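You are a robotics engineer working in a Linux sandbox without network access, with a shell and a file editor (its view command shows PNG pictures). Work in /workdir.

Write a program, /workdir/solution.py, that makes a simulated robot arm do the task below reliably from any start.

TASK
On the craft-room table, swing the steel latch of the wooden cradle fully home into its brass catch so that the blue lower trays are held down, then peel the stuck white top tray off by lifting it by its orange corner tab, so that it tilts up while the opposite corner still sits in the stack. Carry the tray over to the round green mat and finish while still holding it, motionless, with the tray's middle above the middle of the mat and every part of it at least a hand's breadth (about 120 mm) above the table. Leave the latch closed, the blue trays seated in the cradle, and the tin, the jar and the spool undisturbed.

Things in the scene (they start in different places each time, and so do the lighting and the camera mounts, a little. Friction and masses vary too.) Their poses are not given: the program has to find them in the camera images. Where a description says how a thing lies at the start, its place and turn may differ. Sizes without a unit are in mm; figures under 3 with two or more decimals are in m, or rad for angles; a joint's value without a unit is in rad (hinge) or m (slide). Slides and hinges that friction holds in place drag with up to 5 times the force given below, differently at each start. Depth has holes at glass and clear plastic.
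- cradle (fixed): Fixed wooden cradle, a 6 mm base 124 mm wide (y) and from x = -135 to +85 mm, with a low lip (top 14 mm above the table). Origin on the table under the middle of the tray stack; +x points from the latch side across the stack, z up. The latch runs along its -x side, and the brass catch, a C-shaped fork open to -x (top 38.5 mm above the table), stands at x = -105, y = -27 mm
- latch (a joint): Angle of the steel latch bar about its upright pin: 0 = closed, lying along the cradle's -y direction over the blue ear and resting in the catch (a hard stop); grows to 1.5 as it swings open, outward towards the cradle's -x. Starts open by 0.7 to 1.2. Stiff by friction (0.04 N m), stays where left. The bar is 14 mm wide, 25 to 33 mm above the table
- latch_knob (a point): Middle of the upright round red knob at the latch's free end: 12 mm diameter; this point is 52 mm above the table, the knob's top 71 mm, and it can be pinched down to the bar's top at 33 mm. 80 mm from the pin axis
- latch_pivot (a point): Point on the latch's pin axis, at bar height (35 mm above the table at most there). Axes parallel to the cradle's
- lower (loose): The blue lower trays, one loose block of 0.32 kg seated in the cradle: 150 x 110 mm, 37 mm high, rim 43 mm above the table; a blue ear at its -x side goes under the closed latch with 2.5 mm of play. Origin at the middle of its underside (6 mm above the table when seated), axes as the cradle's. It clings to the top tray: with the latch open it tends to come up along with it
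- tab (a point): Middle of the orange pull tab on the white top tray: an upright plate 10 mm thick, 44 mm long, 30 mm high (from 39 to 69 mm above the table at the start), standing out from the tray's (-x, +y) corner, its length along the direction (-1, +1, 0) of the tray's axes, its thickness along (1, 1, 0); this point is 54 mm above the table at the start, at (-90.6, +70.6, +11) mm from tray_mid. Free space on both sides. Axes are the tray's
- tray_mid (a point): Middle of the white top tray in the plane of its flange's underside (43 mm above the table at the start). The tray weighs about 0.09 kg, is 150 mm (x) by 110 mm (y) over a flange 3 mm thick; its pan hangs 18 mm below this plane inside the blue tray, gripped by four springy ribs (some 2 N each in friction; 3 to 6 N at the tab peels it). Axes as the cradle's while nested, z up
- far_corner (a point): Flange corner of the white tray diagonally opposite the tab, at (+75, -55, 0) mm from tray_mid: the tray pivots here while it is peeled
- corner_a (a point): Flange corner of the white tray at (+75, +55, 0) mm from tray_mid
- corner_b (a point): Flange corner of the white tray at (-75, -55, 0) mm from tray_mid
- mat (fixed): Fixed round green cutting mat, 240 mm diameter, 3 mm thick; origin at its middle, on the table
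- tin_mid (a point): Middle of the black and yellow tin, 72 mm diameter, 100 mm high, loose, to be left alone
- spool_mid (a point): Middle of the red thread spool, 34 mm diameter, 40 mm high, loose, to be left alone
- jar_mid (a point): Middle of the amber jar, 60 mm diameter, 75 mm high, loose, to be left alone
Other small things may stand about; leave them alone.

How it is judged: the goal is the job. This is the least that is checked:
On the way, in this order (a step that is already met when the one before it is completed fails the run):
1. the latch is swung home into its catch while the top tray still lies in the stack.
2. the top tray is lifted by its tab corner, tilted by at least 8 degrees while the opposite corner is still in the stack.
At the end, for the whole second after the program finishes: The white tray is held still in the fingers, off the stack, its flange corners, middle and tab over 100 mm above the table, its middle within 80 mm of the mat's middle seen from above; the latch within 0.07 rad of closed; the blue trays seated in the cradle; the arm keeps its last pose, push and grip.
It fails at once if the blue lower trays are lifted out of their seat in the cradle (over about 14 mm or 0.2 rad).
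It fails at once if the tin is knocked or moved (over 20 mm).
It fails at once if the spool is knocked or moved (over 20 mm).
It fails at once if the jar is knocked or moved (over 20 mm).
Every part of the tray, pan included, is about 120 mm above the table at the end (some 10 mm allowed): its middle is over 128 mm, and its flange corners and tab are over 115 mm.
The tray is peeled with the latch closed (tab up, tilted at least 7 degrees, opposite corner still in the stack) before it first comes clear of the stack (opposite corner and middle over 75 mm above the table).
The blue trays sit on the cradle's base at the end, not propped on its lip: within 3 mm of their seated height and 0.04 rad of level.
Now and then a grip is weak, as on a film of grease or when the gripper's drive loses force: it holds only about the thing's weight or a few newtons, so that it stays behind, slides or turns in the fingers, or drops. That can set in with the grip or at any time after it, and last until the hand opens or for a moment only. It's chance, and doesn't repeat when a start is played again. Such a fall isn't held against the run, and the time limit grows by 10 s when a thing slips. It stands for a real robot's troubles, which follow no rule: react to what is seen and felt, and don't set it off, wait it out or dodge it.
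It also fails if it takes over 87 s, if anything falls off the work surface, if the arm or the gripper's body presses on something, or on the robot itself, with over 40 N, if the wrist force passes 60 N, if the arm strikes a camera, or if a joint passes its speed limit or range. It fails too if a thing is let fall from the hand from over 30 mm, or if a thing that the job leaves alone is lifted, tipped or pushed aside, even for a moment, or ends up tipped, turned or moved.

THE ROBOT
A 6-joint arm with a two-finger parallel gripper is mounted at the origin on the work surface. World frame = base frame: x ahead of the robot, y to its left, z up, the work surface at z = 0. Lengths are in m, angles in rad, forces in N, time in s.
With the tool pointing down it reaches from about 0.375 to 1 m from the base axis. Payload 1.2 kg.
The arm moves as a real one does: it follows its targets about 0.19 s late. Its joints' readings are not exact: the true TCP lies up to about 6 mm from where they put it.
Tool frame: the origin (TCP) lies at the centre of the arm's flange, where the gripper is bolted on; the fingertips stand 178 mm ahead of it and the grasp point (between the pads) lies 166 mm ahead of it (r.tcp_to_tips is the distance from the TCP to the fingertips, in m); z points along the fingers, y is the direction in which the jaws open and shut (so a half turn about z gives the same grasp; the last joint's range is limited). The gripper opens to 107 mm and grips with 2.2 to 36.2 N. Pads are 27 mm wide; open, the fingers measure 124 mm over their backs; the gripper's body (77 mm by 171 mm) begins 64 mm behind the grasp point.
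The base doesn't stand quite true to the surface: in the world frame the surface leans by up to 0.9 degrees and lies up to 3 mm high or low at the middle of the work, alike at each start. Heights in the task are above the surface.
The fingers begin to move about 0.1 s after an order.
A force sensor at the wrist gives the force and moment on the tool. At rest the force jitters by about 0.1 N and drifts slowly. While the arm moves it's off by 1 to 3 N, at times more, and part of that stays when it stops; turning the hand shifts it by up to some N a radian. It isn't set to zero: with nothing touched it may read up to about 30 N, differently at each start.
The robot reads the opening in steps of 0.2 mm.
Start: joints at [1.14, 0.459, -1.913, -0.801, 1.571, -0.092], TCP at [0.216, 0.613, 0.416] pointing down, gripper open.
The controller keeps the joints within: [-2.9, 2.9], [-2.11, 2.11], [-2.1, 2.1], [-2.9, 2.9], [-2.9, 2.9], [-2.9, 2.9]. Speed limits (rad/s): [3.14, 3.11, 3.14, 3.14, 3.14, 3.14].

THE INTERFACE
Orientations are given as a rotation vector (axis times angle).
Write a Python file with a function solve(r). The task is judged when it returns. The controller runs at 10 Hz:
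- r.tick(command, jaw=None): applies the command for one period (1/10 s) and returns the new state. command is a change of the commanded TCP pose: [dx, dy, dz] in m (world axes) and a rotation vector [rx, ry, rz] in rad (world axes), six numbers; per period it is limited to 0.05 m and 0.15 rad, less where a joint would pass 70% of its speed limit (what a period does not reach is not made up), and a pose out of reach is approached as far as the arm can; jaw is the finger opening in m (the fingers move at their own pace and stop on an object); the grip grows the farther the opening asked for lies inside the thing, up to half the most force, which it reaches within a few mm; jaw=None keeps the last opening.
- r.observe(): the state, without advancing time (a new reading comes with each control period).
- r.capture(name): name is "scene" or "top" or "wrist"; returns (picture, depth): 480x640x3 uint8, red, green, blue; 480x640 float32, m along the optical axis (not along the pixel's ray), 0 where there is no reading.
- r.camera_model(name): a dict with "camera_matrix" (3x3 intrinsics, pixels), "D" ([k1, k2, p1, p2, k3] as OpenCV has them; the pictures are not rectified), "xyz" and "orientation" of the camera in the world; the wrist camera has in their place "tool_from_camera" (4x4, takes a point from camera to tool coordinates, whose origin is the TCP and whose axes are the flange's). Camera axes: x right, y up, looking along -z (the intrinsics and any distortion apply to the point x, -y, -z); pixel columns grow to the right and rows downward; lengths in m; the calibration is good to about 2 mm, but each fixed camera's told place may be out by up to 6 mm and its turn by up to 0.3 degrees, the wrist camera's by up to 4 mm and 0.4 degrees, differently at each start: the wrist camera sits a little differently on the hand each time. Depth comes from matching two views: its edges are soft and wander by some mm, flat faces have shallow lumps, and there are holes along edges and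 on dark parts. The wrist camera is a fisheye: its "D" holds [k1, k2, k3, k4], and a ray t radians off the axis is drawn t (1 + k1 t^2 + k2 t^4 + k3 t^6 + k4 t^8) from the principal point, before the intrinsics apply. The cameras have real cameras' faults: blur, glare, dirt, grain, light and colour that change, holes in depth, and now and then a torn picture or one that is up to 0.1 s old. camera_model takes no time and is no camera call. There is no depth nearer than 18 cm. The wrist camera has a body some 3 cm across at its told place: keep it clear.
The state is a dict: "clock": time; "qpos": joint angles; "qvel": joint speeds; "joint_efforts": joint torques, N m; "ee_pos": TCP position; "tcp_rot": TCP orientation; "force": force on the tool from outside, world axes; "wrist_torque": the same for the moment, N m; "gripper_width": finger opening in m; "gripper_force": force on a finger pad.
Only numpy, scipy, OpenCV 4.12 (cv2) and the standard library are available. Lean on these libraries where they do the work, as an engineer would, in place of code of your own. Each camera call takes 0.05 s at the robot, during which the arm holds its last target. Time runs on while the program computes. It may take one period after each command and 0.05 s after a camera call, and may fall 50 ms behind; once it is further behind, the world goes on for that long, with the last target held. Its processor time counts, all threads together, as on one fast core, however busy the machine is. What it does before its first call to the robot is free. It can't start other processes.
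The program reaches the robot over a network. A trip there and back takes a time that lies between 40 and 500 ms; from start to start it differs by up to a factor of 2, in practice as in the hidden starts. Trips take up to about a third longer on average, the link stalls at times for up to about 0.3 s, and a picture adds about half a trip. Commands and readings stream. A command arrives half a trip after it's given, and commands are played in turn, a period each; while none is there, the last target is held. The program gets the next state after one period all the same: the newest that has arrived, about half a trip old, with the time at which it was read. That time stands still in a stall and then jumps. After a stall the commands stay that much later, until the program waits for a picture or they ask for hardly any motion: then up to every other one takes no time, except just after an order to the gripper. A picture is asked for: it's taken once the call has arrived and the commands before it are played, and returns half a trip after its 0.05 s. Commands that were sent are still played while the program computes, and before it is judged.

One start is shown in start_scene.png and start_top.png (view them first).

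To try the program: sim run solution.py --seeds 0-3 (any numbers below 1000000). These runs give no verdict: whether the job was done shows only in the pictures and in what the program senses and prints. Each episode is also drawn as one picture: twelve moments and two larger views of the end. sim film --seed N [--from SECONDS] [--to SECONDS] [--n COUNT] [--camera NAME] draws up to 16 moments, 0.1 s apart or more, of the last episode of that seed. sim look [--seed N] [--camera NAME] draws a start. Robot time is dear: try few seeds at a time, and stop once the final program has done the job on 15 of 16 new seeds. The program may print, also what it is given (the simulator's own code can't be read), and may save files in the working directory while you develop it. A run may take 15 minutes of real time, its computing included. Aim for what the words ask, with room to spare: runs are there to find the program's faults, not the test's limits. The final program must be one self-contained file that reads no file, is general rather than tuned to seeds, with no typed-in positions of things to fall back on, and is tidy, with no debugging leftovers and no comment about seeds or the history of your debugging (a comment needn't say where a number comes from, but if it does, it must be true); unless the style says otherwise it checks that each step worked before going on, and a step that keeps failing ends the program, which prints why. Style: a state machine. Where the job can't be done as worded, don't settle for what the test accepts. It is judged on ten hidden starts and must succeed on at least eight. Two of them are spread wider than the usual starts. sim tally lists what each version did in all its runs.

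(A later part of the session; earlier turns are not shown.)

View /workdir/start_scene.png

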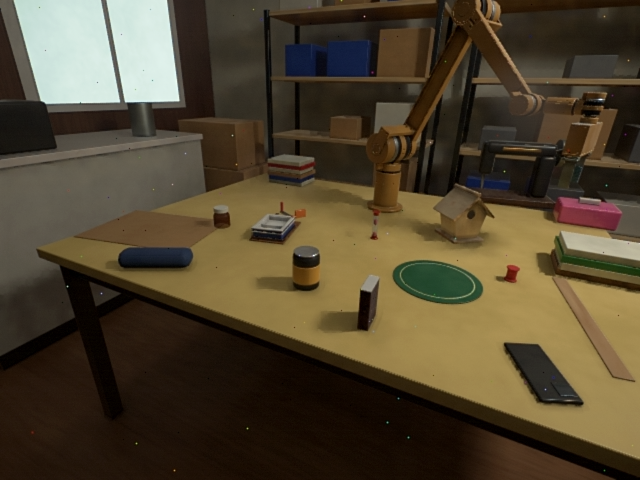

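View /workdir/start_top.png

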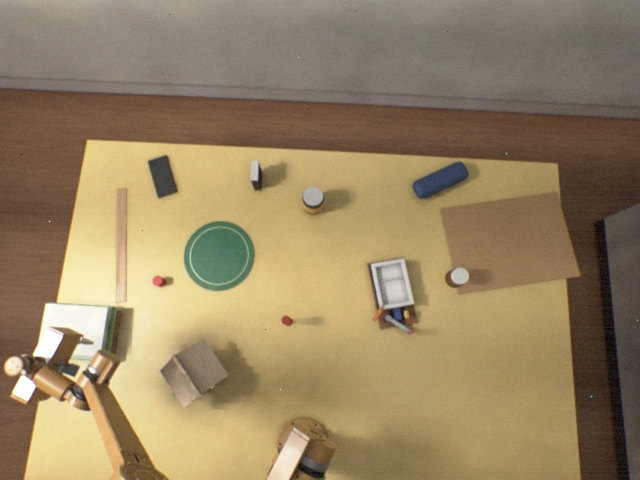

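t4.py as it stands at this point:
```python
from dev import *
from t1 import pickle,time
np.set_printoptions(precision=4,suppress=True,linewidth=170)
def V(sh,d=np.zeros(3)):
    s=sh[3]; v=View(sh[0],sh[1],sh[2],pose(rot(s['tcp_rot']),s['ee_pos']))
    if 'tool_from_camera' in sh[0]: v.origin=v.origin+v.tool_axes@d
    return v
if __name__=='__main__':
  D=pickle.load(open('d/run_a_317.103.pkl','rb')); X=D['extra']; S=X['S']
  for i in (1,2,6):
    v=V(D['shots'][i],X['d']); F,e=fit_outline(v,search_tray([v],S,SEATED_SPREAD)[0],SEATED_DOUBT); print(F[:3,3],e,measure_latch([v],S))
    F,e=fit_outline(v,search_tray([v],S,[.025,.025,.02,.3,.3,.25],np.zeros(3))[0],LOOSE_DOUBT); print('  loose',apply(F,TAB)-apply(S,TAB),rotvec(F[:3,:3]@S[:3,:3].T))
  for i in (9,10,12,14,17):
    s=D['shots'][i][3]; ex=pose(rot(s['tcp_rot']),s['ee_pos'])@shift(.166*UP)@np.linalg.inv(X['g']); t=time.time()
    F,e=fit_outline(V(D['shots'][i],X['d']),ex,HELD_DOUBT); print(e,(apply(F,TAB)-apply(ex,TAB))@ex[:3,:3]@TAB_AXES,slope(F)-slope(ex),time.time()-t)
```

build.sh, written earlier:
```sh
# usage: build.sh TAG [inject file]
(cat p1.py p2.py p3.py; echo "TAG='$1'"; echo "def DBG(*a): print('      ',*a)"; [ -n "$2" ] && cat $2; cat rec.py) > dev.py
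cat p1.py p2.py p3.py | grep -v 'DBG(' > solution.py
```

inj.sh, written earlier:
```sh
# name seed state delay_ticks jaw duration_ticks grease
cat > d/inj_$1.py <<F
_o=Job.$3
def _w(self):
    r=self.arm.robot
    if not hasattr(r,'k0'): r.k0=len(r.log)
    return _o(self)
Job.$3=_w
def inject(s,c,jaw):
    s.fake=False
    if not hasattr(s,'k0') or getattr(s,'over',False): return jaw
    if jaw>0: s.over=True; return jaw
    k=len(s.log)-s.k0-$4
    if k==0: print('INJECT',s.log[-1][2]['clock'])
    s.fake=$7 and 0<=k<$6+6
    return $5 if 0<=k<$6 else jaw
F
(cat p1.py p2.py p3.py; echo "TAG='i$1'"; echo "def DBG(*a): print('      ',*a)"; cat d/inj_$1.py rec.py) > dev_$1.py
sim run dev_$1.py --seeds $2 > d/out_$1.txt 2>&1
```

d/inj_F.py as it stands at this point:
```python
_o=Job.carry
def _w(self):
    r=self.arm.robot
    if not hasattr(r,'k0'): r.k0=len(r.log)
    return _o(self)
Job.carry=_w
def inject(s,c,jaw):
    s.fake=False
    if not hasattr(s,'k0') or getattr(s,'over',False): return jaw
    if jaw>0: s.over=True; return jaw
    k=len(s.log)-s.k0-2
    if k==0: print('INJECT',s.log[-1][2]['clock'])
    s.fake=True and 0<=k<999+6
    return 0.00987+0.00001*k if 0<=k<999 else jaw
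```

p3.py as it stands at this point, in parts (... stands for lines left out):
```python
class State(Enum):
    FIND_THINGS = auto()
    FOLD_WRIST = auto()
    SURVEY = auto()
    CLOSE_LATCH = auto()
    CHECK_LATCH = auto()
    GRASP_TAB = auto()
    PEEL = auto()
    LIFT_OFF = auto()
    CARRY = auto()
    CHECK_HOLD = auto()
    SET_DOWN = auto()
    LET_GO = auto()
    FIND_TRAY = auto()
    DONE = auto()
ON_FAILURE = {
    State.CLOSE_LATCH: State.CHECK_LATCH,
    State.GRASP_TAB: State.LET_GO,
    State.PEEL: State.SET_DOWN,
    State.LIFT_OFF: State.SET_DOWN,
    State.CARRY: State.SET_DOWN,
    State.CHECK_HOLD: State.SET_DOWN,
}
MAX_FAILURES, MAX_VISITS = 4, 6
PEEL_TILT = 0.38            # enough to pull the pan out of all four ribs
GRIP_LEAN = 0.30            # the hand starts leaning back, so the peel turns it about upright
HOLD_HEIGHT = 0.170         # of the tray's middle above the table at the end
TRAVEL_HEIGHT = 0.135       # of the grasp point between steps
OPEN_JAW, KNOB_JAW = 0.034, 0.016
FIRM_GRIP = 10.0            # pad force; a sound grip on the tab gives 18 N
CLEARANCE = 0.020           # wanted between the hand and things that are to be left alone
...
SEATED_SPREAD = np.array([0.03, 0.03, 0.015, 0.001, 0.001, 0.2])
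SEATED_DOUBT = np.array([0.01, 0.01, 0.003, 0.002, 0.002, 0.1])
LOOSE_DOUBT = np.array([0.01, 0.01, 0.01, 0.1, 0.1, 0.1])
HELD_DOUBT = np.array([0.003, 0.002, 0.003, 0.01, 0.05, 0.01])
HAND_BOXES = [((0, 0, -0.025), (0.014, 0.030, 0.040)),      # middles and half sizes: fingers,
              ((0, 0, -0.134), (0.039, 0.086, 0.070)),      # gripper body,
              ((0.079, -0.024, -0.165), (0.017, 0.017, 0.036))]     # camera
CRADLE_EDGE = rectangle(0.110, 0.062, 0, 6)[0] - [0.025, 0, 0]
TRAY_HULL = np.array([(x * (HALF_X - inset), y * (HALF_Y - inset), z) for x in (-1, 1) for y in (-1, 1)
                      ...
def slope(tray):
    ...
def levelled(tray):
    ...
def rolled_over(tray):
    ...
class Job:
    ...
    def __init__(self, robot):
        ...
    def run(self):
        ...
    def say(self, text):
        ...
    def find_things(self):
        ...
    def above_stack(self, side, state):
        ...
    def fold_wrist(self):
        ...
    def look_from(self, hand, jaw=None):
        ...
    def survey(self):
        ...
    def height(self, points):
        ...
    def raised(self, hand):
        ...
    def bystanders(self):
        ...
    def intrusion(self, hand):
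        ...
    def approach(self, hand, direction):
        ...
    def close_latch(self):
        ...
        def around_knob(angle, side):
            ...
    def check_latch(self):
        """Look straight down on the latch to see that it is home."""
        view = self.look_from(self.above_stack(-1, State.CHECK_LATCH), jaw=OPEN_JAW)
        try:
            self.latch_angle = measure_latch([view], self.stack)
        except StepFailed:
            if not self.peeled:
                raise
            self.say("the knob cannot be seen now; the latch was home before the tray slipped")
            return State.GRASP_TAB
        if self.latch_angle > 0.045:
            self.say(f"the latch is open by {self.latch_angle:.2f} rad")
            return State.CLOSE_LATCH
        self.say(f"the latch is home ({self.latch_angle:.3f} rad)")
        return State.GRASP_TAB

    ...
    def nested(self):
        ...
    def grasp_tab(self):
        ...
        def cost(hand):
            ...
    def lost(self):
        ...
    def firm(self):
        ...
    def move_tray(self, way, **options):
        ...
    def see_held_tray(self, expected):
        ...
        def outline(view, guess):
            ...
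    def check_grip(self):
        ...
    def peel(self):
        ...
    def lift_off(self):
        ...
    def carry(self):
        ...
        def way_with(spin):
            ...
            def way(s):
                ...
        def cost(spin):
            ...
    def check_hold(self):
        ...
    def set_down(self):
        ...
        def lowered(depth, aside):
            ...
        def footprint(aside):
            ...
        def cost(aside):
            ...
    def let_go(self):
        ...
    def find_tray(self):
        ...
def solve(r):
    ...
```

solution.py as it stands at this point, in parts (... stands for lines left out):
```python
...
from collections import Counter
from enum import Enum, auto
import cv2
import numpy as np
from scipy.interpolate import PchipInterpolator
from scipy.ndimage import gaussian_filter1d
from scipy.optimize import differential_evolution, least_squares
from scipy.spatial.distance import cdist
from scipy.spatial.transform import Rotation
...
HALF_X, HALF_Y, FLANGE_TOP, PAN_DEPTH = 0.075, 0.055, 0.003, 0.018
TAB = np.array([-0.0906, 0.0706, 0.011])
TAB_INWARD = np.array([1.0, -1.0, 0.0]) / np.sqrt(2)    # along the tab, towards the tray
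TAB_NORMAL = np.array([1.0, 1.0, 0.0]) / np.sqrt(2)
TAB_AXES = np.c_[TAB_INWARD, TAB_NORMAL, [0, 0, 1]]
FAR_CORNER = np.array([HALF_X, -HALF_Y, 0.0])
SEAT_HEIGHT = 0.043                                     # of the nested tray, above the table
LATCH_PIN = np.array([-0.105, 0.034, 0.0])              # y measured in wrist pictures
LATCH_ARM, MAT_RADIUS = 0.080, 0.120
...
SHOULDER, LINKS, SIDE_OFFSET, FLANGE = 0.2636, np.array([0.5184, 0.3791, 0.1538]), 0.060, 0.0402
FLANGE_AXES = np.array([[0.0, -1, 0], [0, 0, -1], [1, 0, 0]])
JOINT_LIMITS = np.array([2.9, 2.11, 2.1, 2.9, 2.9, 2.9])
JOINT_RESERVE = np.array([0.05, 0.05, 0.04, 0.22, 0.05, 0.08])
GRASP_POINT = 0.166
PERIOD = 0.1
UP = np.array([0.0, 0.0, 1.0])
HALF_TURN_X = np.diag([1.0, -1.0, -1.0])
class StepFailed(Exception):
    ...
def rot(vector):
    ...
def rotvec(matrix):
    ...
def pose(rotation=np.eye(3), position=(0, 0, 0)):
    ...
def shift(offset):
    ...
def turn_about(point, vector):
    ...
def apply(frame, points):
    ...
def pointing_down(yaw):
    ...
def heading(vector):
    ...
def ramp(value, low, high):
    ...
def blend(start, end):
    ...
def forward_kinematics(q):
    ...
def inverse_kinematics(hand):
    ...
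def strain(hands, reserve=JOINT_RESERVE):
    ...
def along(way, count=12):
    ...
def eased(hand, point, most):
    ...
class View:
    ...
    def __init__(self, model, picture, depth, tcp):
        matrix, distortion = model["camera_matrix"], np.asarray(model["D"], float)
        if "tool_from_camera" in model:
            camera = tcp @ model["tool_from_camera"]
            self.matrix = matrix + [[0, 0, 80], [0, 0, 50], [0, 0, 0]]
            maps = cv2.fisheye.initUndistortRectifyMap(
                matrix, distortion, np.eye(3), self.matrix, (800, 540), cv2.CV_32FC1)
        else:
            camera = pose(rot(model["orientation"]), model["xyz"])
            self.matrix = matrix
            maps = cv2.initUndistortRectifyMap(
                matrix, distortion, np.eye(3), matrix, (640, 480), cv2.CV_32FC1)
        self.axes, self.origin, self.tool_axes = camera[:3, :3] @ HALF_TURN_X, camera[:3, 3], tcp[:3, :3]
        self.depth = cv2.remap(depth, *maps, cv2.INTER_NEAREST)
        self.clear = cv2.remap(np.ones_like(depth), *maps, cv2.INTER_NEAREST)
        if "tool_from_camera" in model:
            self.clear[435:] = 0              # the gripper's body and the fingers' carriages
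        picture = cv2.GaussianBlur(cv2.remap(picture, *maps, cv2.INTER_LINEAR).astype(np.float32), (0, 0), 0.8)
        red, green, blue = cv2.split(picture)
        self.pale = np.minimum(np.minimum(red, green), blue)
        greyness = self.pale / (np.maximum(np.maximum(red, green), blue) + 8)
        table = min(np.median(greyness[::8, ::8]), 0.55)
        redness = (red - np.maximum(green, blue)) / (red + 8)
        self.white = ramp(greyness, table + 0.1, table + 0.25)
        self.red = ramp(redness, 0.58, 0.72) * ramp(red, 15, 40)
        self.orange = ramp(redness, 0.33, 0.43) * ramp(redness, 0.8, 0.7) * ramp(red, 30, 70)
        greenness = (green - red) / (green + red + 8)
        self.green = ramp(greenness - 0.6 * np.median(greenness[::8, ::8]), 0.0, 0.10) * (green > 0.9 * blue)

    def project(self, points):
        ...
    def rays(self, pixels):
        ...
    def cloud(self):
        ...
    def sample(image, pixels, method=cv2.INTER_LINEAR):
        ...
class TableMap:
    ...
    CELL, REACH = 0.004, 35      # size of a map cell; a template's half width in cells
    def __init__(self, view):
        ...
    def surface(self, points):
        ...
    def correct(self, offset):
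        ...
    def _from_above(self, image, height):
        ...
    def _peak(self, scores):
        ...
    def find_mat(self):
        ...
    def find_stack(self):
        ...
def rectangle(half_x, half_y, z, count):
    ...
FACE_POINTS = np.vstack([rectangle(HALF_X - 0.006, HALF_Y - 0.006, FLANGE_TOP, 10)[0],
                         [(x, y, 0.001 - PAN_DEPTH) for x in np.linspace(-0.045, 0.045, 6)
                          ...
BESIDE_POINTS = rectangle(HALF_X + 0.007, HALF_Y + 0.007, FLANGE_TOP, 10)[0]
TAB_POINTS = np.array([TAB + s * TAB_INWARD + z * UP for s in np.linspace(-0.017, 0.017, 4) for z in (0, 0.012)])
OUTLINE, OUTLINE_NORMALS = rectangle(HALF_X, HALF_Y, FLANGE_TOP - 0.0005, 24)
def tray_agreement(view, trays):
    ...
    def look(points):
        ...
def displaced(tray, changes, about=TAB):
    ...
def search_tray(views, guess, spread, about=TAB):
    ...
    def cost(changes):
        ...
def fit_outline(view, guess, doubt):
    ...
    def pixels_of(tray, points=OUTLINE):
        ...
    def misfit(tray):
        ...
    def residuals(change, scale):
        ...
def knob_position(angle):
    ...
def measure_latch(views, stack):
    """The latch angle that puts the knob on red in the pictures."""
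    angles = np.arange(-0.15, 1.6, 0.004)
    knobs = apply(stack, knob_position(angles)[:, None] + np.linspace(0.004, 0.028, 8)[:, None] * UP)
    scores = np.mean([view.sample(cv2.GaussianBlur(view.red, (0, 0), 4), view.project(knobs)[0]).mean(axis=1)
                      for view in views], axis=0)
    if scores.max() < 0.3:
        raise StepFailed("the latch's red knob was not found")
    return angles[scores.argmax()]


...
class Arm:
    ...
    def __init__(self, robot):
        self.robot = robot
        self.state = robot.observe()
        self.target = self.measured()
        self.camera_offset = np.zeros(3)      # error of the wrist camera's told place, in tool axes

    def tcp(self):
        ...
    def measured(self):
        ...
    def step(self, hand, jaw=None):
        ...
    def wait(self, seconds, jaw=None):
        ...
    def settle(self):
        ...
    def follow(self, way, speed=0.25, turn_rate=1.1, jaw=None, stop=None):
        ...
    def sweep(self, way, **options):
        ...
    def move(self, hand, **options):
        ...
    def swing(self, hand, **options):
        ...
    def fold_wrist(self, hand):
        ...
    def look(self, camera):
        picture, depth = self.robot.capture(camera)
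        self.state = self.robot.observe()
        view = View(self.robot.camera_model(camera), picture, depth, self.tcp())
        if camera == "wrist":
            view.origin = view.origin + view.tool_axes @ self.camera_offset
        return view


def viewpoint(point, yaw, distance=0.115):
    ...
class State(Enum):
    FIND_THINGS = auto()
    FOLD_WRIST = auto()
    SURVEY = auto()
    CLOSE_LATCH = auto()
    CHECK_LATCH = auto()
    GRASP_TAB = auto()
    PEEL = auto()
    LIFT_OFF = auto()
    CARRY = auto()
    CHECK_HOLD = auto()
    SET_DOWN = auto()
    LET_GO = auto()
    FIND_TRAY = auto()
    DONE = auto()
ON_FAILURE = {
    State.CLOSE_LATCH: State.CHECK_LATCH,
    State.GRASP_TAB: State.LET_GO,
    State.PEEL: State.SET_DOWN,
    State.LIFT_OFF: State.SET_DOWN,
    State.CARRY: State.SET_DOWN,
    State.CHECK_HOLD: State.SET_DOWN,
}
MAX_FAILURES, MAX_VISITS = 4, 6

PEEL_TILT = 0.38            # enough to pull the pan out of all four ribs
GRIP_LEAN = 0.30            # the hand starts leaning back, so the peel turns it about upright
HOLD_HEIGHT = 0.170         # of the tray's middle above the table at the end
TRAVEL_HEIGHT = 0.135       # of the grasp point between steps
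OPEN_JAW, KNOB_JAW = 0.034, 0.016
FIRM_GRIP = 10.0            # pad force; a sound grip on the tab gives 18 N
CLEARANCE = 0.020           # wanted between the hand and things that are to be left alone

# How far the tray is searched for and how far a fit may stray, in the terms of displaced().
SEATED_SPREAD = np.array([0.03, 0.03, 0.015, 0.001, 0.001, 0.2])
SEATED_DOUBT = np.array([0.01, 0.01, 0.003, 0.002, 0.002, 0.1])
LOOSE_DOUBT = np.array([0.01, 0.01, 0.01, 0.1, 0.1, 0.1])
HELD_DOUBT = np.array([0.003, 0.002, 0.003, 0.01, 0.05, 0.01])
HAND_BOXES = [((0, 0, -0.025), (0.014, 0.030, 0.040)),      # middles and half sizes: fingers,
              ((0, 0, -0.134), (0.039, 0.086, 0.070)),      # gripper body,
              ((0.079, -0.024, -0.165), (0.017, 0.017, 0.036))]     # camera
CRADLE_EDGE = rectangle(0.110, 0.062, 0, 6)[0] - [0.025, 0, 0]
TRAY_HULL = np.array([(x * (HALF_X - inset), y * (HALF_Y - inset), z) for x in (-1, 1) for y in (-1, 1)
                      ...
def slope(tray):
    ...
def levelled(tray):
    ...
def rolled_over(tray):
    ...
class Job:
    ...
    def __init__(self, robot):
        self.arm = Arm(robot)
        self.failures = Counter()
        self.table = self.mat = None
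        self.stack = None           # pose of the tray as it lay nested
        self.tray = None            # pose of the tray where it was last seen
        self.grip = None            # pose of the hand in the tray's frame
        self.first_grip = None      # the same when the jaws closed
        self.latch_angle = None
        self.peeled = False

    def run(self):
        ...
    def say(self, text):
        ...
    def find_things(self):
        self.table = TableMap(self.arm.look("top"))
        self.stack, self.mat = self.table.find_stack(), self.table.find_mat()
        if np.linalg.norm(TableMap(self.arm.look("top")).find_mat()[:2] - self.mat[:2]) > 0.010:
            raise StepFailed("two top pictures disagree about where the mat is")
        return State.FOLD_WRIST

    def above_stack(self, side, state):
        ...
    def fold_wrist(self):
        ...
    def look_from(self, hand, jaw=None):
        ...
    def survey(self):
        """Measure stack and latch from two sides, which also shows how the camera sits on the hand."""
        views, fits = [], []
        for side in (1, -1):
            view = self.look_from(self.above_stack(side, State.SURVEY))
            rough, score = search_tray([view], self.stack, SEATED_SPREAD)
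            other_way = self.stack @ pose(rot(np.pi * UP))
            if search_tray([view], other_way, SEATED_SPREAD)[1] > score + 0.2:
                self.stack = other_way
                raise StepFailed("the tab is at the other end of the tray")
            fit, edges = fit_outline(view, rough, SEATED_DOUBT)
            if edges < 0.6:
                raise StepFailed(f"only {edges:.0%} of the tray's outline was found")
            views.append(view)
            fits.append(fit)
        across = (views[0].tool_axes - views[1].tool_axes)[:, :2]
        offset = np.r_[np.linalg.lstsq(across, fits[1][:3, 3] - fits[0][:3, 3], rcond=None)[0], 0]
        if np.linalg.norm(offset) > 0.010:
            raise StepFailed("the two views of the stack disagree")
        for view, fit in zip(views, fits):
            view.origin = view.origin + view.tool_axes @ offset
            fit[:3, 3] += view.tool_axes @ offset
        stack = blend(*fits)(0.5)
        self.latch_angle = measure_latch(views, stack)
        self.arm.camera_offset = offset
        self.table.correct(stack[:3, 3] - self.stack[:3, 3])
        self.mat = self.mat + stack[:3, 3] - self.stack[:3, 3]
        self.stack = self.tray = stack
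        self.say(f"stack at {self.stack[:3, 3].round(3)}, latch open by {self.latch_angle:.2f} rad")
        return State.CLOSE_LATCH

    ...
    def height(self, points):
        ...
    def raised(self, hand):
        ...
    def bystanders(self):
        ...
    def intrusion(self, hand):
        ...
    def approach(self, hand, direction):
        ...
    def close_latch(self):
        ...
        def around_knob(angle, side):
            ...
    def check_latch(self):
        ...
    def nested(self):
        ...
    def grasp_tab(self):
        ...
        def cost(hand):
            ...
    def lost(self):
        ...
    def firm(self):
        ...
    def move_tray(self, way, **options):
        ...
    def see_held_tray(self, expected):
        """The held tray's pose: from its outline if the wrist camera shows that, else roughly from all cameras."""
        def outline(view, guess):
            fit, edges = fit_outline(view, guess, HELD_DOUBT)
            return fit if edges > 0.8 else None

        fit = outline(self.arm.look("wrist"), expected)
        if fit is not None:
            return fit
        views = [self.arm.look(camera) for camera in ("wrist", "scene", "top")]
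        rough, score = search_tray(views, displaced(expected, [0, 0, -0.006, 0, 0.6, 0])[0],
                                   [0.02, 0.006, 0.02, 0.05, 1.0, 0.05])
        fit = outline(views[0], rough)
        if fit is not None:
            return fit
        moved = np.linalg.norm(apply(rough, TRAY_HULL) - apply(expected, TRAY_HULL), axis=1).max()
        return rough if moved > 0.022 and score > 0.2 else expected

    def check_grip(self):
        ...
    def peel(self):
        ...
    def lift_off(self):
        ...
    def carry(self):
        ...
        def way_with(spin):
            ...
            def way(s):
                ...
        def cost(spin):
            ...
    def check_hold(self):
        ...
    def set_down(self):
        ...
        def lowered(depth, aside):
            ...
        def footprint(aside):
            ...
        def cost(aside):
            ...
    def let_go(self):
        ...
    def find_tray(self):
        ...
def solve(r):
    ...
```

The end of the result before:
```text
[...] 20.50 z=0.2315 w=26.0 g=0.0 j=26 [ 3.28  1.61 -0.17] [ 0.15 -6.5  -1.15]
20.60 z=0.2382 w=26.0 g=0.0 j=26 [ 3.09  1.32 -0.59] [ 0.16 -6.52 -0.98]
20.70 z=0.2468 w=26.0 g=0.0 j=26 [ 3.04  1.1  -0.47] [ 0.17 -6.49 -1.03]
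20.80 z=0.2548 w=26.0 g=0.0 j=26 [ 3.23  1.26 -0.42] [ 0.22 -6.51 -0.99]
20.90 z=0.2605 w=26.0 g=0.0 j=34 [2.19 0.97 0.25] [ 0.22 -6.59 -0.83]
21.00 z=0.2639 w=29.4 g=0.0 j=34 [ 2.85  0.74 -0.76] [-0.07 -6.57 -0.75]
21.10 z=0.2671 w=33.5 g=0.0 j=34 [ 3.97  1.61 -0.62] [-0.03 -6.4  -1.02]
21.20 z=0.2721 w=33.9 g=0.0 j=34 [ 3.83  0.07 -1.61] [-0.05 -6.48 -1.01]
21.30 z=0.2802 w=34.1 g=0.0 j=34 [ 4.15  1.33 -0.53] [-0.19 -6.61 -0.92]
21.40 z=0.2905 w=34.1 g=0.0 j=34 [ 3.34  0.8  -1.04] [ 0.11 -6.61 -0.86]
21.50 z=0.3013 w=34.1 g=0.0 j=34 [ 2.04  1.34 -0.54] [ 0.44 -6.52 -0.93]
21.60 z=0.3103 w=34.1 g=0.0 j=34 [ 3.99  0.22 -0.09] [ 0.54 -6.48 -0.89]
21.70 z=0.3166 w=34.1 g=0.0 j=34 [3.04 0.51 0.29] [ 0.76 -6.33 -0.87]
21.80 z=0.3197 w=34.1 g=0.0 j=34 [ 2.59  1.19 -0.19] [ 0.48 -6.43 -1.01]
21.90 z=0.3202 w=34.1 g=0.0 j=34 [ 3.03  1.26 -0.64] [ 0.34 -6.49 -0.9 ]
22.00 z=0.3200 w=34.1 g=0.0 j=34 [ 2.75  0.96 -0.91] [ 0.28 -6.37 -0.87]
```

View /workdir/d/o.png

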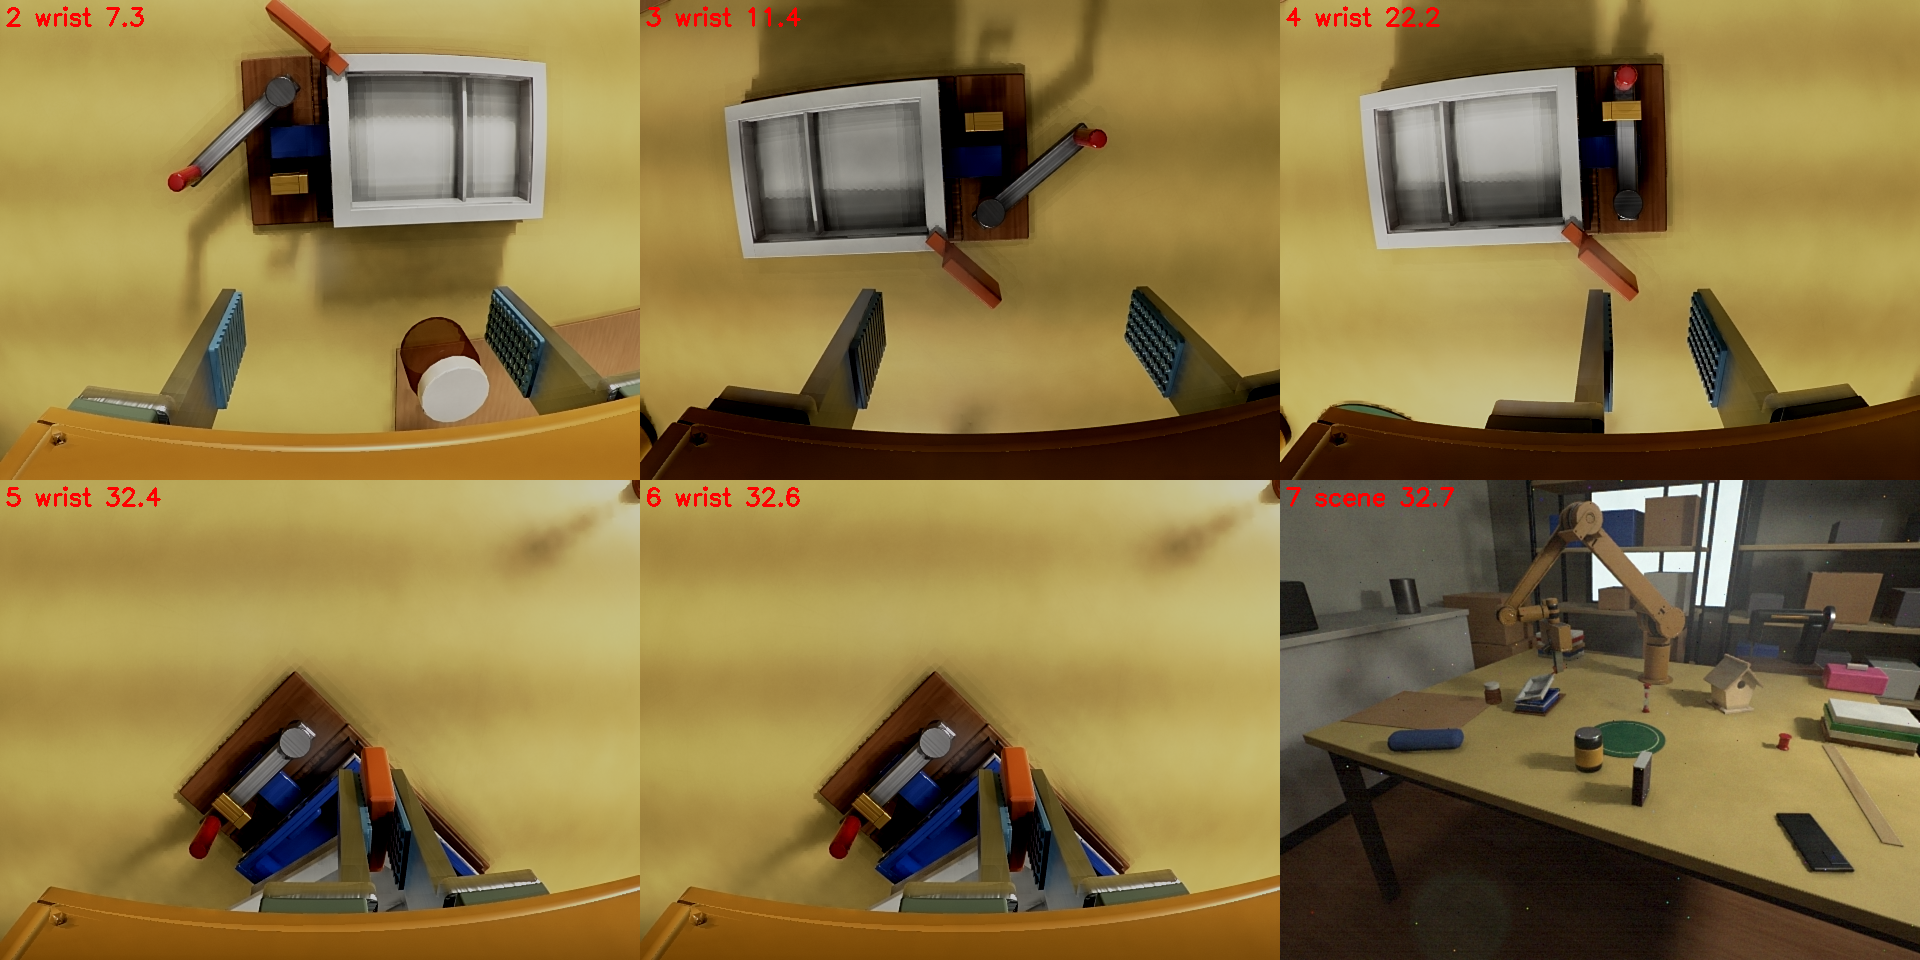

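```bash
cd /workdir; cat > t8.py <<'E'
from t4 import *
import glob
tiles=[]
for f in sorted(glob.glob('d/run_[bie]*.pkl')):
    sh=pickle.load(open(f,'rb'))['shots']; G=TableMap(V(sh[0])).find_stack(); w=[s for s in sh if s[4]=='wrist'][:3]
    vs=[V(s) for s in w]; F=[fit_outline(v,search_tray([v],G,SEATED_SPREAD)[0],SEATED_DOUBT)[0] for v in vs]
    d=np.r_[np.linalg.lstsq((vs[0].tool_axes-vs[1].tool_axes)[:,:2],F[1][:3,3]-F[0][:3,3],rcond=None)[0],0]
    for v,T in zip(vs,F): v.origin=v.origin+v.tool_axes@d; T[:3,3]+=v.tool_axes@d
    S=blend(F[0],F[1])(.5); v=vs[2]
    print(f,'%.3f refit %.3f'%(measure_latch([v],S),measure_latch([v],F[2])),(F[2]-S)[:3,3]@S[:3,:3])
    U,W=np.meshgrid(np.arange(-125,-85,.25)/1e3,np.arange(-26,-66,-.25)/1e3); px=v.project(apply(F[2],np.dstack([U,W,U*0+.028])))[0]
    mp=cv2.fisheye.initUndistortRectifyMap(w[2][0]['camera_matrix'],w[2][0]['D'],np.eye(3),v.matrix,(800,540),cv2.CV_32FC1)
    im=np.vstack([cv2.remap(cv2.remap(w[2][1],*mp,1),px.astype('f4'),None,1)[...,::-1],(np.dstack([v.sample(v.red,px)]*3)*255).astype('u1')]); im[::4,80]=(255,255,0); tiles.append(im)
while len(tiles)%10: tiles.append(tiles[0]*0)
cv2.imwrite('d/o.png',np.vstack([np.hstack(tiles[i:i+10]) for i in range(0,len(tiles),10)]))
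for f in sorted(glob.glob('d/st_*.pkl'))[:24]:
    D=pickle.load(open(f,'rb')); t,s=V(D['top']),V(D['scene']); G=TableMap(t).find_stack(); a,sa=search_tray([t],G,SEATED_SPREAD); b,sb=search_tray([s],a,SEATED_SPREAD*[1,1,1.5,1,1,.3]); print('%.2f %.2f'%(sa,sb),(a-G)[:3,3]*1e3//1,(b-a)[:3,3]*1e3//1)
E
python3 t8.py
```

View /workdir/d/o.png

```text
d/run_b_302.300.pkl -0.002 refit -0.006 [-0.0003 -0.      0.0001]
d/run_b_306.713.pkl -0.014 refit -0.014 [0.     0.     0.0001]
d/run_b_315.513.pkl -0.026 refit -0.026 [-0.0002  0.0001  0.0001]
d/run_b_330.139.pkl -0.006 refit -0.006 [0.     0.0001 0.0002]
d/run_b_337.550.pkl 0.002 refit -0.002 [-0.0003  0.0001 -0.0002]
d/run_b_342.697.pkl -0.018 refit -0.014 [0.0002 0.0002 0.0001]
d/run_e_324.730.pkl 0.042 refit 0.042 [ 0.0001  0.0001 -0.0005]
d/run_iA_316.034.pkl 0.002 refit 0.002 [-0.0002  0.0001  0.    ]
d/run_iB_342.518.pkl -0.018 refit -0.018 [0.0001 0.0002 0.0003]
d/run_iC_312.676.pkl -0.010 refit -0.006 [ 0.0001  0.0002 -0.0006]
d/run_iD_325.164.pkl 0.006 refit 0.006 [0.     0.0001 0.0004]
d/run_iE_337.550.pkl 0.002 refit 0.002 [-0.0005  0.0004 -0.0006]
d/run_iF_320.420.pkl -0.002 refit -0.002 [ 0.      0.0002 -0.0001]
d/run_iF_339.970.pkl 0.010 refit 0.010 [-0.      0.0001 -0.0003]
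d/run_iG_336.765.pkl 0.018 refit 0.018 [0.     0.0001 0.0003]
d/run_iH_313.092.pkl -0.002 refit -0.002 [0.     0.0002 0.0003]
d/run_iI_316.557.pkl 0.010 refit 0.006 [-0.0002  0.0001 -0.0001]
d/run_iI_343.564.pkl -0.010 refit -0.010 [ 0.      0.0002 -0.0002]
d/run_iJ_326.309.pkl 0.002 refit 0.006 [ 0.      0.0001 -0.    ]
1.60 1.53 [-4. -2. -6.] [ 8. -3. -6.]
1.85 1.55 [-3.  2. -4.] [  0.  -2. -10.]
1.73 1.12 [ 2.  0. -6.] [ 9.  9. -1.]
1.71 1.11 [-3.  0. -5.] [10.  2. -8.]
1.89 1.39 [ 0. -1. -6.] [  4. -11.  -6.]
1.76 1.18 [-4.  1. -3.] [10.  4.  5.]
1.71 1.21 [-2.  1. -5.] [-2. -9.  4.]
1.75 1.26 [ 1.  1. -6.] [ -8. -14.  16.]
1.77 1.62 [-1.  0. -4.] [-2.  1. 12.]
1.63 1.28 [-3. -1. -7.] [-13.  -9.  -7.]
1.73 1.25 [-3.  0. -4.] [-8.  1.  0.]
1.66 1.10 [ 3.  1. -6.] [ 1. -7.  1.]
1.72 1.16 [-3. -1. -5.] [-1.  2.  0.]
1.60 1.28 [-1.  1. -4.] [-5. -6. -5.]
1.80 1.18 [-3.  0. -6.] [ 7. 19. -7.]
1.77 1.15 [-1. -2. -6.] [12.  3. -3.]
1.72 1.46 [-3. -2. -5.] [-2.  0. -3.]
1.74 1.46 [-1. -1. -4.] [12.  4. -3.]
1.52 1.24 [ 2.  0. -6.] [ 4. 15. -2.]
1.09 0.74 [-5. -3. -7.] [ 2. -2. -5.]
1.74 1.41 [-1. -1. -5.] [-7.  6. -2.]
1.76 0.63 [-2.  0. -5.] [-6. -3.  4.]
1.65 1.17 [-2.  2. -4.] [  1.   3. -12.]
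1.71 1.55 [ 0.  2. -4.] [ 0. -3. -2.]
```

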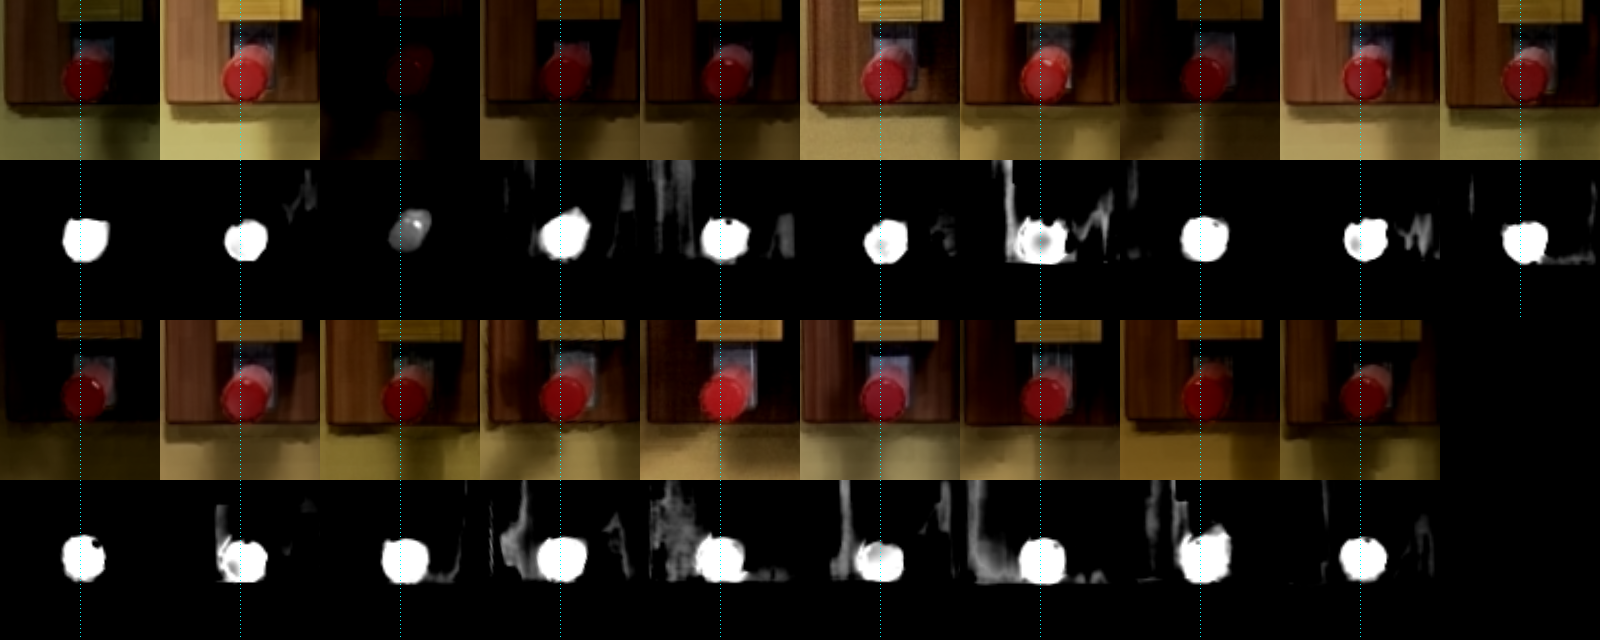

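```bash
cd /workdir; python3 - <<'E'
def rep(a,b):
    global s
    assert a in s,a
    s=s.replace(a,b)
def between(a,b,new):
    global s
    i=s.index(a); j=s.index(b,i) if b else len(s); s=s[:i]+new+s[j:]
s=open('p1.py').read()
rep("        self.red = ramp(redness, 0.58, 0.72) * ramp(red, 15, 40)\n","        self.red, self.scarlet = red, np.maximum(red - 1.7 * np.maximum(green, blue), 0)\n")
between("    scores = np.mean([view.sample(cv2.GaussianBlur(view.red",None,'''
    def profile(channel):
        return np.mean([view.sample(cv2.GaussianBlur(channel(view), (0, 0), 4), view.project(knobs)[0])
                        for view in views], axis=(0, 2))

    scarlet, red = profile(lambda view: view.scarlet), profile(lambda view: view.red)
    best = scarlet.argmax()
    DBG('  knob', scarlet[best], scarlet[best] / (red[best] + 4), scarlet[np.abs(angles - angles[best]) > 0.2].max())
    if scarlet[best] < 0.2 * (red[best] + 4):
        raise StepFailed("the latch's red knob was not found")
    peak = (scarlet > 0.6 * scarlet[best]) & (np.abs(angles - angles[best]) < 0.15)
    return np.average(angles[peak], weights=scarlet[peak])
''')
rep("angles = np.arange(-0.15, 1.6, 0.004)","angles = np.arange(-0.2, 1.6, 0.004)")
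open('p1.py','w').write(s)
s=open('p2.py').read()
rep("        self.camera_offset = np.zeros(3)      # error of the wrist camera's told place, in tool axes\n",
"""        # Errors of the cameras' told places: the wrist camera's in tool axes, the others' in world axes.
        self.camera_offsets = {camera: np.zeros(3) for camera in ("wrist", "scene", "top")}
""")
rep("""        if camera == "wrist":
            view.origin = view.origin + view.tool_axes @ self.camera_offset
""","""        offset = self.camera_offsets[camera]
        view.origin = view.origin + (view.tool_axes @ offset if camera == "wrist" else offset)
""")
open('p2.py','w').write(s)
s=open('p3.py').read()
rep("        self.arm.camera_offset = offset\n","""        self.arm.camera_offsets["wrist"] = offset
        for camera, view in self.first_views.items():
            seen, score = search_tray([view], stack, SEATED_SPREAD * [1, 1, 1.5, 1, 1, 0.1])
            DBG(camera, score, stack[:3, 3] - seen[:3, 3])
            if score > 0.9:
                self.arm.camera_offsets[camera] = stack[:3, 3] - seen[:3, 3]
""")
rep("which also shows how the camera sits on the hand.","which also shows the errors in the cameras' places.")
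rep("""        self.table = TableMap(self.arm.look("top"))
""","""        self.first_views = {camera: self.arm.look(camera) for camera in ("top", "scene")}
        self.table = TableMap(self.first_views["top"])
""")
rep("self.table = self.mat = None","self.first_views = self.table = self.mat = None")
rep("""        moved = np.linalg.norm(apply(rough, TRAY_HULL) - apply(expected, TRAY_HULL), axis=1).max()
        return rough if moved > 0.022 and score > 0.2 else expected""",
"""        # The rough pose counts only if it differs from the expected one by more than its own error.
        moved = np.linalg.norm(rough[:3, 3] - expected[:3, 3]) > 0.015 or abs(slope(rough) - slope(expected)) > 0.2
        return rough if moved and score > 0.2 else expected""")
rep("HOLD_HEIGHT = 0.170","HOLD_HEIGHT = 0.180")
open('p3.py','w').write(s)
E
sh build.sh f; sed -i '/^for f in sorted(glob.glob(.d.st_/,$d' t8.py; sed -i 's/v.sample(v.red,px)/v.sample(v.scarlet,px)\/v.sample(v.scarlet,px).max()/; s/print(f,/print(f,"open %.3f"%measure_latch(vs[:2],S),/' t8.py; python3 t8.py | cut -c1-75| awk 'NR%4!=3'; awk 'length>120' solution.py
```

```text
         knob 64.33989 0.6583205 7.2722673
         knob 63.721012 0.891868 7.2486577
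d/run_b_302.300.pkl open 0.962 0.000 refit -0.002 [-0.0003 -0.      0.0001]
         knob 80.519165 0.5727014 6.971056
         knob 88.85025 0.57411337 0.0008892985
d/run_b_306.713.pkl open 0.815 -0.008 refit -0.010 [0.     0.     0.0001]
         knob 54.433743 0.81330854 7.223175
         knob 23.227623 0.84647703 2.9049888
d/run_b_315.513.pkl open 0.711 -0.016 refit -0.018 [-0.0002  0.0001  0.0001
         knob 68.02937 0.7789177 12.087551
         knob 58.059128 0.9129914 14.963675
d/run_b_330.139.pkl open 1.062 -0.001 refit -0.001 [0.     0.0001 0.0002]
         knob 81.02948 0.56736314 14.64875
         knob 61.618332 0.8704707 17.676085
d/run_b_337.550.pkl open 0.934 0.002 refit -0.002 [-0.0003  0.0001 -0.0002]
         knob 67.5992 0.49211702 6.430816
         knob 78.1806 0.5917682 2.8097968
d/run_b_342.697.pkl open 0.924 -0.008 refit -0.006 [0.0002 0.0002 0.0001]
         knob 80.46266 0.6332084 19.690443
         knob 77.487045 0.53789425 16.699932
d/run_e_324.730.pkl open 0.908 -0.003 refit -0.001 [ 0.0001  0.0001 -0.0005
         knob 70.7634 0.57242006 11.347308
         knob 67.17839 0.8900619 10.126892
d/run_iA_316.034.pkl open 0.748 -0.002 refit -0.004 [-0.0002  0.0001  0.   
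         knob 63.526257 0.43939477 14.568153
         knob 79.76164 0.65014464 4.5954533
d/run_iB_342.518.pkl open 1.042 -0.011 refit -0.010 [0.0001 0.0002 0.0003]
         knob 69.2717 0.5375437 12.891155
         knob 70.55119 0.6973405 13.998301
d/run_iC_312.676.pkl open 0.770 -0.005 refit -0.003 [ 0.0001  0.0002 -0.000
         knob 49.05639 0.7691095 10.726978
         knob 61.13424 0.8702916 3.3009307
d/run_iD_325.164.pkl open 0.810 -0.000 refit -0.000 [0.     0.0001 0.0004]
         knob 81.02678 0.5659136 14.629393
         knob 81.57214 0.68622047 7.150822
d/run_iE_337.550.pkl open 0.934 0.003 refit -0.003 [-0.0005  0.0004 -0.0006
         knob 73.79382 0.71476144 16.774601
         knob 73.227165 0.8924582 14.167603
d/run_iF_320.420.pkl open 1.128 0.000 refit 0.000 [ 0.      0.0002 -0.0001]
         knob 92.9357 0.7317886 16.287436
         knob 96.54149 0.81500685 20.198242
d/run_iF_339.970.pkl open 0.764 0.004 refit 0.004 [-0.      0.0001 -0.0003]
         knob 97.01573 0.6990745 14.948671
         knob 111.80652 0.67829597 17.830576
d/run_iG_336.765.pkl open 0.716 0.004 refit 0.004 [0.     0.0001 0.0003]
         knob 70.51998 0.48188776 12.624818
         knob 65.321686 0.5305332 15.260525
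d/run_iH_313.092.pkl open 1.102 0.005 refit 0.005 [0.     0.0002 0.0003]
         knob 82.83092 0.62446547 14.829918
         knob 85.25688 0.7736435 21.090118
d/run_iI_316.557.pkl open 0.994 0.000 refit -0.000 [-0.0002  0.0001 -0.0001
         knob 86.64143 0.7677234 16.43417
         knob 78.25287 0.90760493 18.941944
d/run_iI_343.564.pkl open 1.140 0.004 refit 0.004 [ 0.      0.0002 -0.0002]
         knob 61.7061 0.6746008 11.097156
         knob 67.38325 0.8820606 14.3396015
d/run_iJ_326.309.pkl open 0.983 -0.001 refit -0.000 [ 0.      0.0001 -0.
```

```bash
cd /workdir; sed -i 's/self.latch_angle > 0.045/self.latch_angle > 0.035/' p3.py; sh build.sh f; sim run dev.py --seeds 202 | grep -v "outline\|knob"; sh inj.sh K 8 carry 4 "0.00987+0.00001*k" 999 True; grep -v "outline\|knob" d/out_K.txt
```

```text
seed 202: ran (42.76 s, 1.88 s of it while the program computed)
  peaks (forces smoothed over 0.04 s; joint_speed as a share of its limit): {'wrist_N': 9.06, 'joint_speed': 0.45}
  printed:
           survey [ 0.4845 -0.3028  0.0398] 1.0
           survey [ 0.4875 -0.2967  0.0387] 1.0
           top 1.8370010181920038 [-0.0019  0.0054  0.0026]
           scene 1.0948330861324558 [-0.0052  0.008   0.0067]
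           offset [0.0029 0.0019 0.    ] [ 0.59    0.0803 -0.0014] 0.17761731369190234
    [ 11.6 s] stack at [ 0.486 -0.3    0.039], latch open by 0.91 rad
           push -1 7.591218701561299
    [ 22.6 s] the latch is home (0.004 rad)
           grasp [-0.7171  0.79   -1.8754  1.757  -1.6055 -0.1037] 0.00985 18.09895634651184 0.0
             wide 0.71259864988632 [-0.0025  0.0009 -0.0071] -0.0380633480614066
    [ 33.3 s] peeled to 22 degrees
             wide 0.7853988451050302 [-0.004   0.0007 -0.0021] -0.044703366425834154
             wide 0.605617673491698 [-0.006   0.0031  0.0035] 0.028324833193152824
             wide 0.60205150489609 [-0.0024  0.0006  0.0077] 0.053732272371194385
           still 0.0006740283199421215 [-0.0189  0.5954 -1.7384  2.0802 -1.6007 -0.0962]
    [ 41.2 s] done: the tray is held 0 mm off the mat's middle, its lowest part 161 mm above the table
    d/run_f_324.730.pkl
seed 202 drawn, picture: /workdir/pics/film_80_202.png
1 run
seed 8: ran (43.47 s, 2.12 s of it while the program computed)
  peaks (forces smoothed over 0.04 s; joint_speed as a share of its limit): {'wrist_N': 7.62, 'joint_speed': 0.44}
  printed:
           survey [ 0.5821 -0.0852  0.0431] 1.0
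           survey [ 0.5836 -0.0829  0.0417] 1.0
           top 1.796377783203044 [0.0001 0.0089 0.0109]
           scene 1.1672063891289648 [0.0007 0.0031 0.0118]
           offset [0.0008 0.0011 0.    ] [0.5228 0.2879 0.0027] 0.2640179671050512
    [ 11.8 s] stack at [ 0.583 -0.084  0.042], latch open by 0.93 rad
           push -1 7.003884782615051
    [ 22.9 s] the latch is home (0.002 rad)
           grasp [-0.1686  0.8165 -1.7889  1.8335 -1.4751  0.3401] 0.00985 18.09564471244812 0.0
             wide 0.5981447835695484 [-0.0008  0.0008 -0.0031] -0.02191340275821846
    [ 33.5 s] peeled to 22 degrees
             wide 0.597040755837757 [-0.0004 -0.0002 -0.0037] -0.04088729595678572
    INJECT 37.2667
             wide -0.08464135188459299 [ 0.0062 -0.0053 -0.0322] 1.1230995178505978
             wide -0.11593189341884486 [-0.0066  0.0011  0.0198] -0.39943208105580397
           still 0.0006333387455424999 [ 0.4791  0.6103 -1.7008  2.1188 -1.4707  0.3321]
    [ 41.9 s] done: the tray is held 0 mm off the mat's middle, its lowest part 161 mm above the table
    d/run_iK_337.550.pkl
seed 8 drawn, picture: /workdir/pics/film_81_8.png
1 run
```

View /workdir/pics/film_81_8.png

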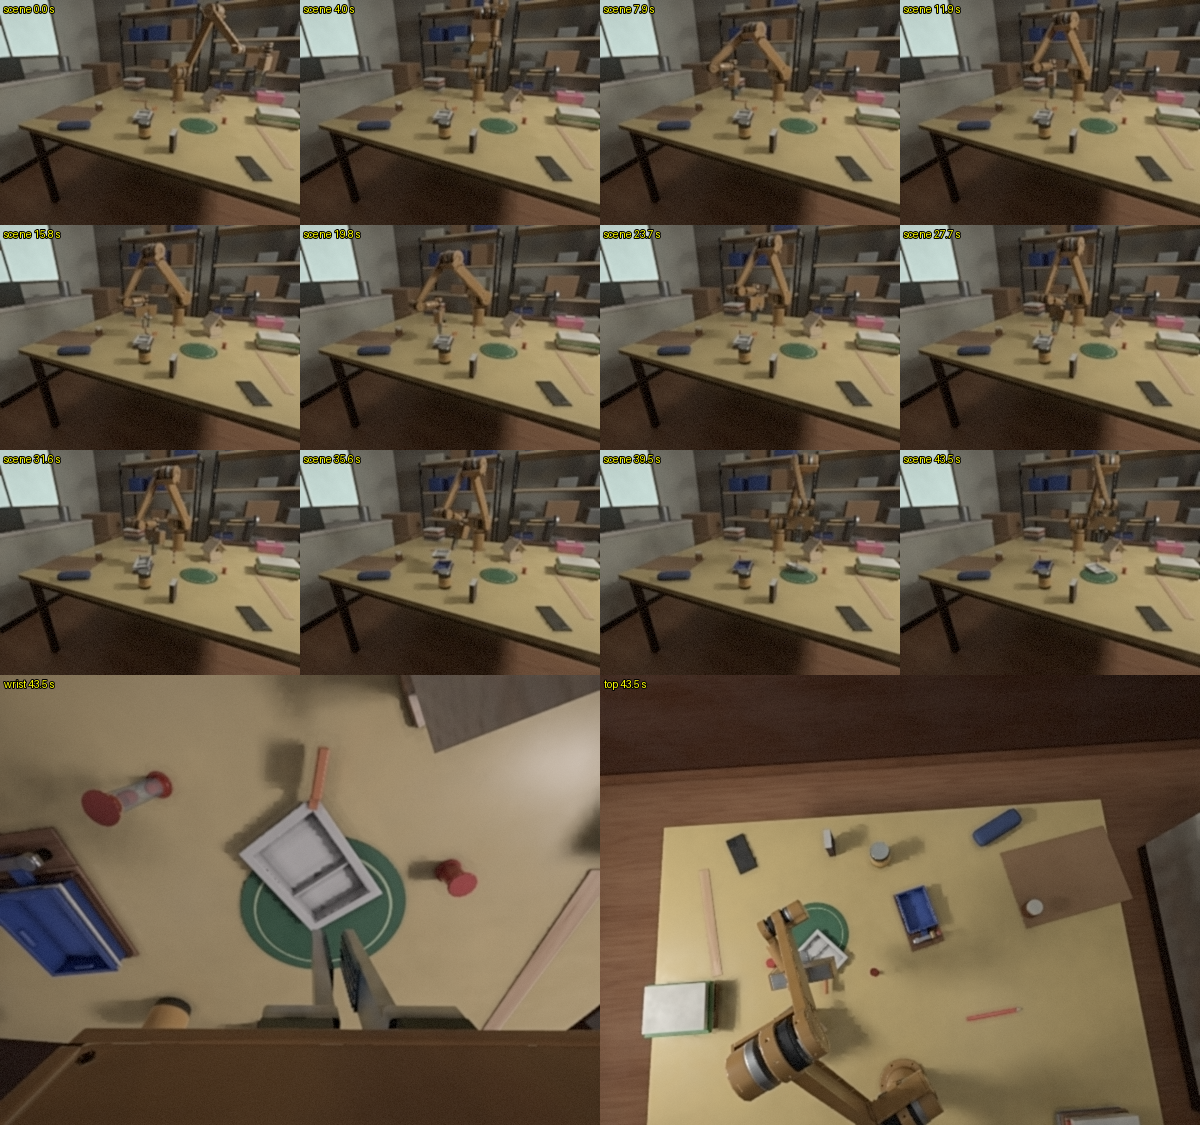

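```bash
cd /workdir; python3 - <<'E'
s=open('p3.py').read()
a="        # The rough pose counts"
s=s.replace(a,'''        if score < 0.2:
            raise StepFailed("the tray is not to be seen in the hand")
'''+a).replace("return rough if moved and score > 0.2 else expected","return rough if moved else expected")
open('p3.py','w').write(s)
E
sh build.sh g; sh inj.sh K 8 carry 4 "0.00987+0.00001*k" 999 True; grep -v "outline\|knob\|survey" d/out_K.txt; python3 -m pyflakes solution.py 2>/dev/null; md5sum solution.py
```

```text
seed 8: ran (65.46 s, 2.92 s of it while the program computed)
  peaks (forces smoothed over 0.04 s; joint_speed as a share of its limit): {'wrist_N': 7.62, 'joint_speed': 0.44}
  printed:
           top 1.7946355613214575 [-0.0004  0.0095  0.0111]
           scene 1.1670761722513538 [0.0007 0.0031 0.0117]
           offset [0.0008 0.0011 0.    ] [0.5228 0.288  0.0026] 0.26384398379978324
    [ 11.8 s] stack at [ 0.583 -0.084  0.042], latch open by 0.93 rad
           push -1 7.1295166731491975
    [ 22.9 s] the latch is home (0.001 rad)
           grasp [-0.1684  0.8167 -1.7889  1.8333 -1.4747  0.3404] 0.00985 18.096317946910858 0.0
             wide 0.5869700087061691 [-0.0016 -0.0003 -0.0026] -0.015651073268366122
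    [ 33.5 s] peeled to 22 degrees
             wide 0.6184841573141796 [ 0.0006  0.0004 -0.0052] -0.05326781390009821
    INJECT 37.675
             wide -0.13720278155912335 [-0.0045  0.0007  0.021 ] -0.3849720804857581
    [ 41.0 s] CARRY failed: the tray is not to be seen in the hand
           set down False 0.14938570046220367 0.0007004322616561118 [0. 0. 0.] [0.9913 0.1319 0.    ]
           refind [0.4503 0.2582 0.0239] 2.499784219311578 0.9895833333333334 [0.448  0.2563 0.0243] [-0.0074  0.0147  0.9999]
    [ 52.9 s] the latch is home (-0.001 rad)
           grasp [ 0.4318  0.9872 -1.7051  2.214  -1.6657 -2.7166] 0.00985 18.09861570596695 0.0
           still 0.0003518611960684481 [ 0.4314  0.8384 -1.4256  2.6347 -1.6653 -2.6924]
    [ 64.0 s] done: the tray is held 0 mm off the mat's middle, its lowest part 161 mm above the table
    d/run_iK_337.550.pkl
seed 8 drawn, picture: /workdir/pics/film_82_8.png
1 run
5839c6abbedca9dd993462bfb30a8c85  solution.py
```

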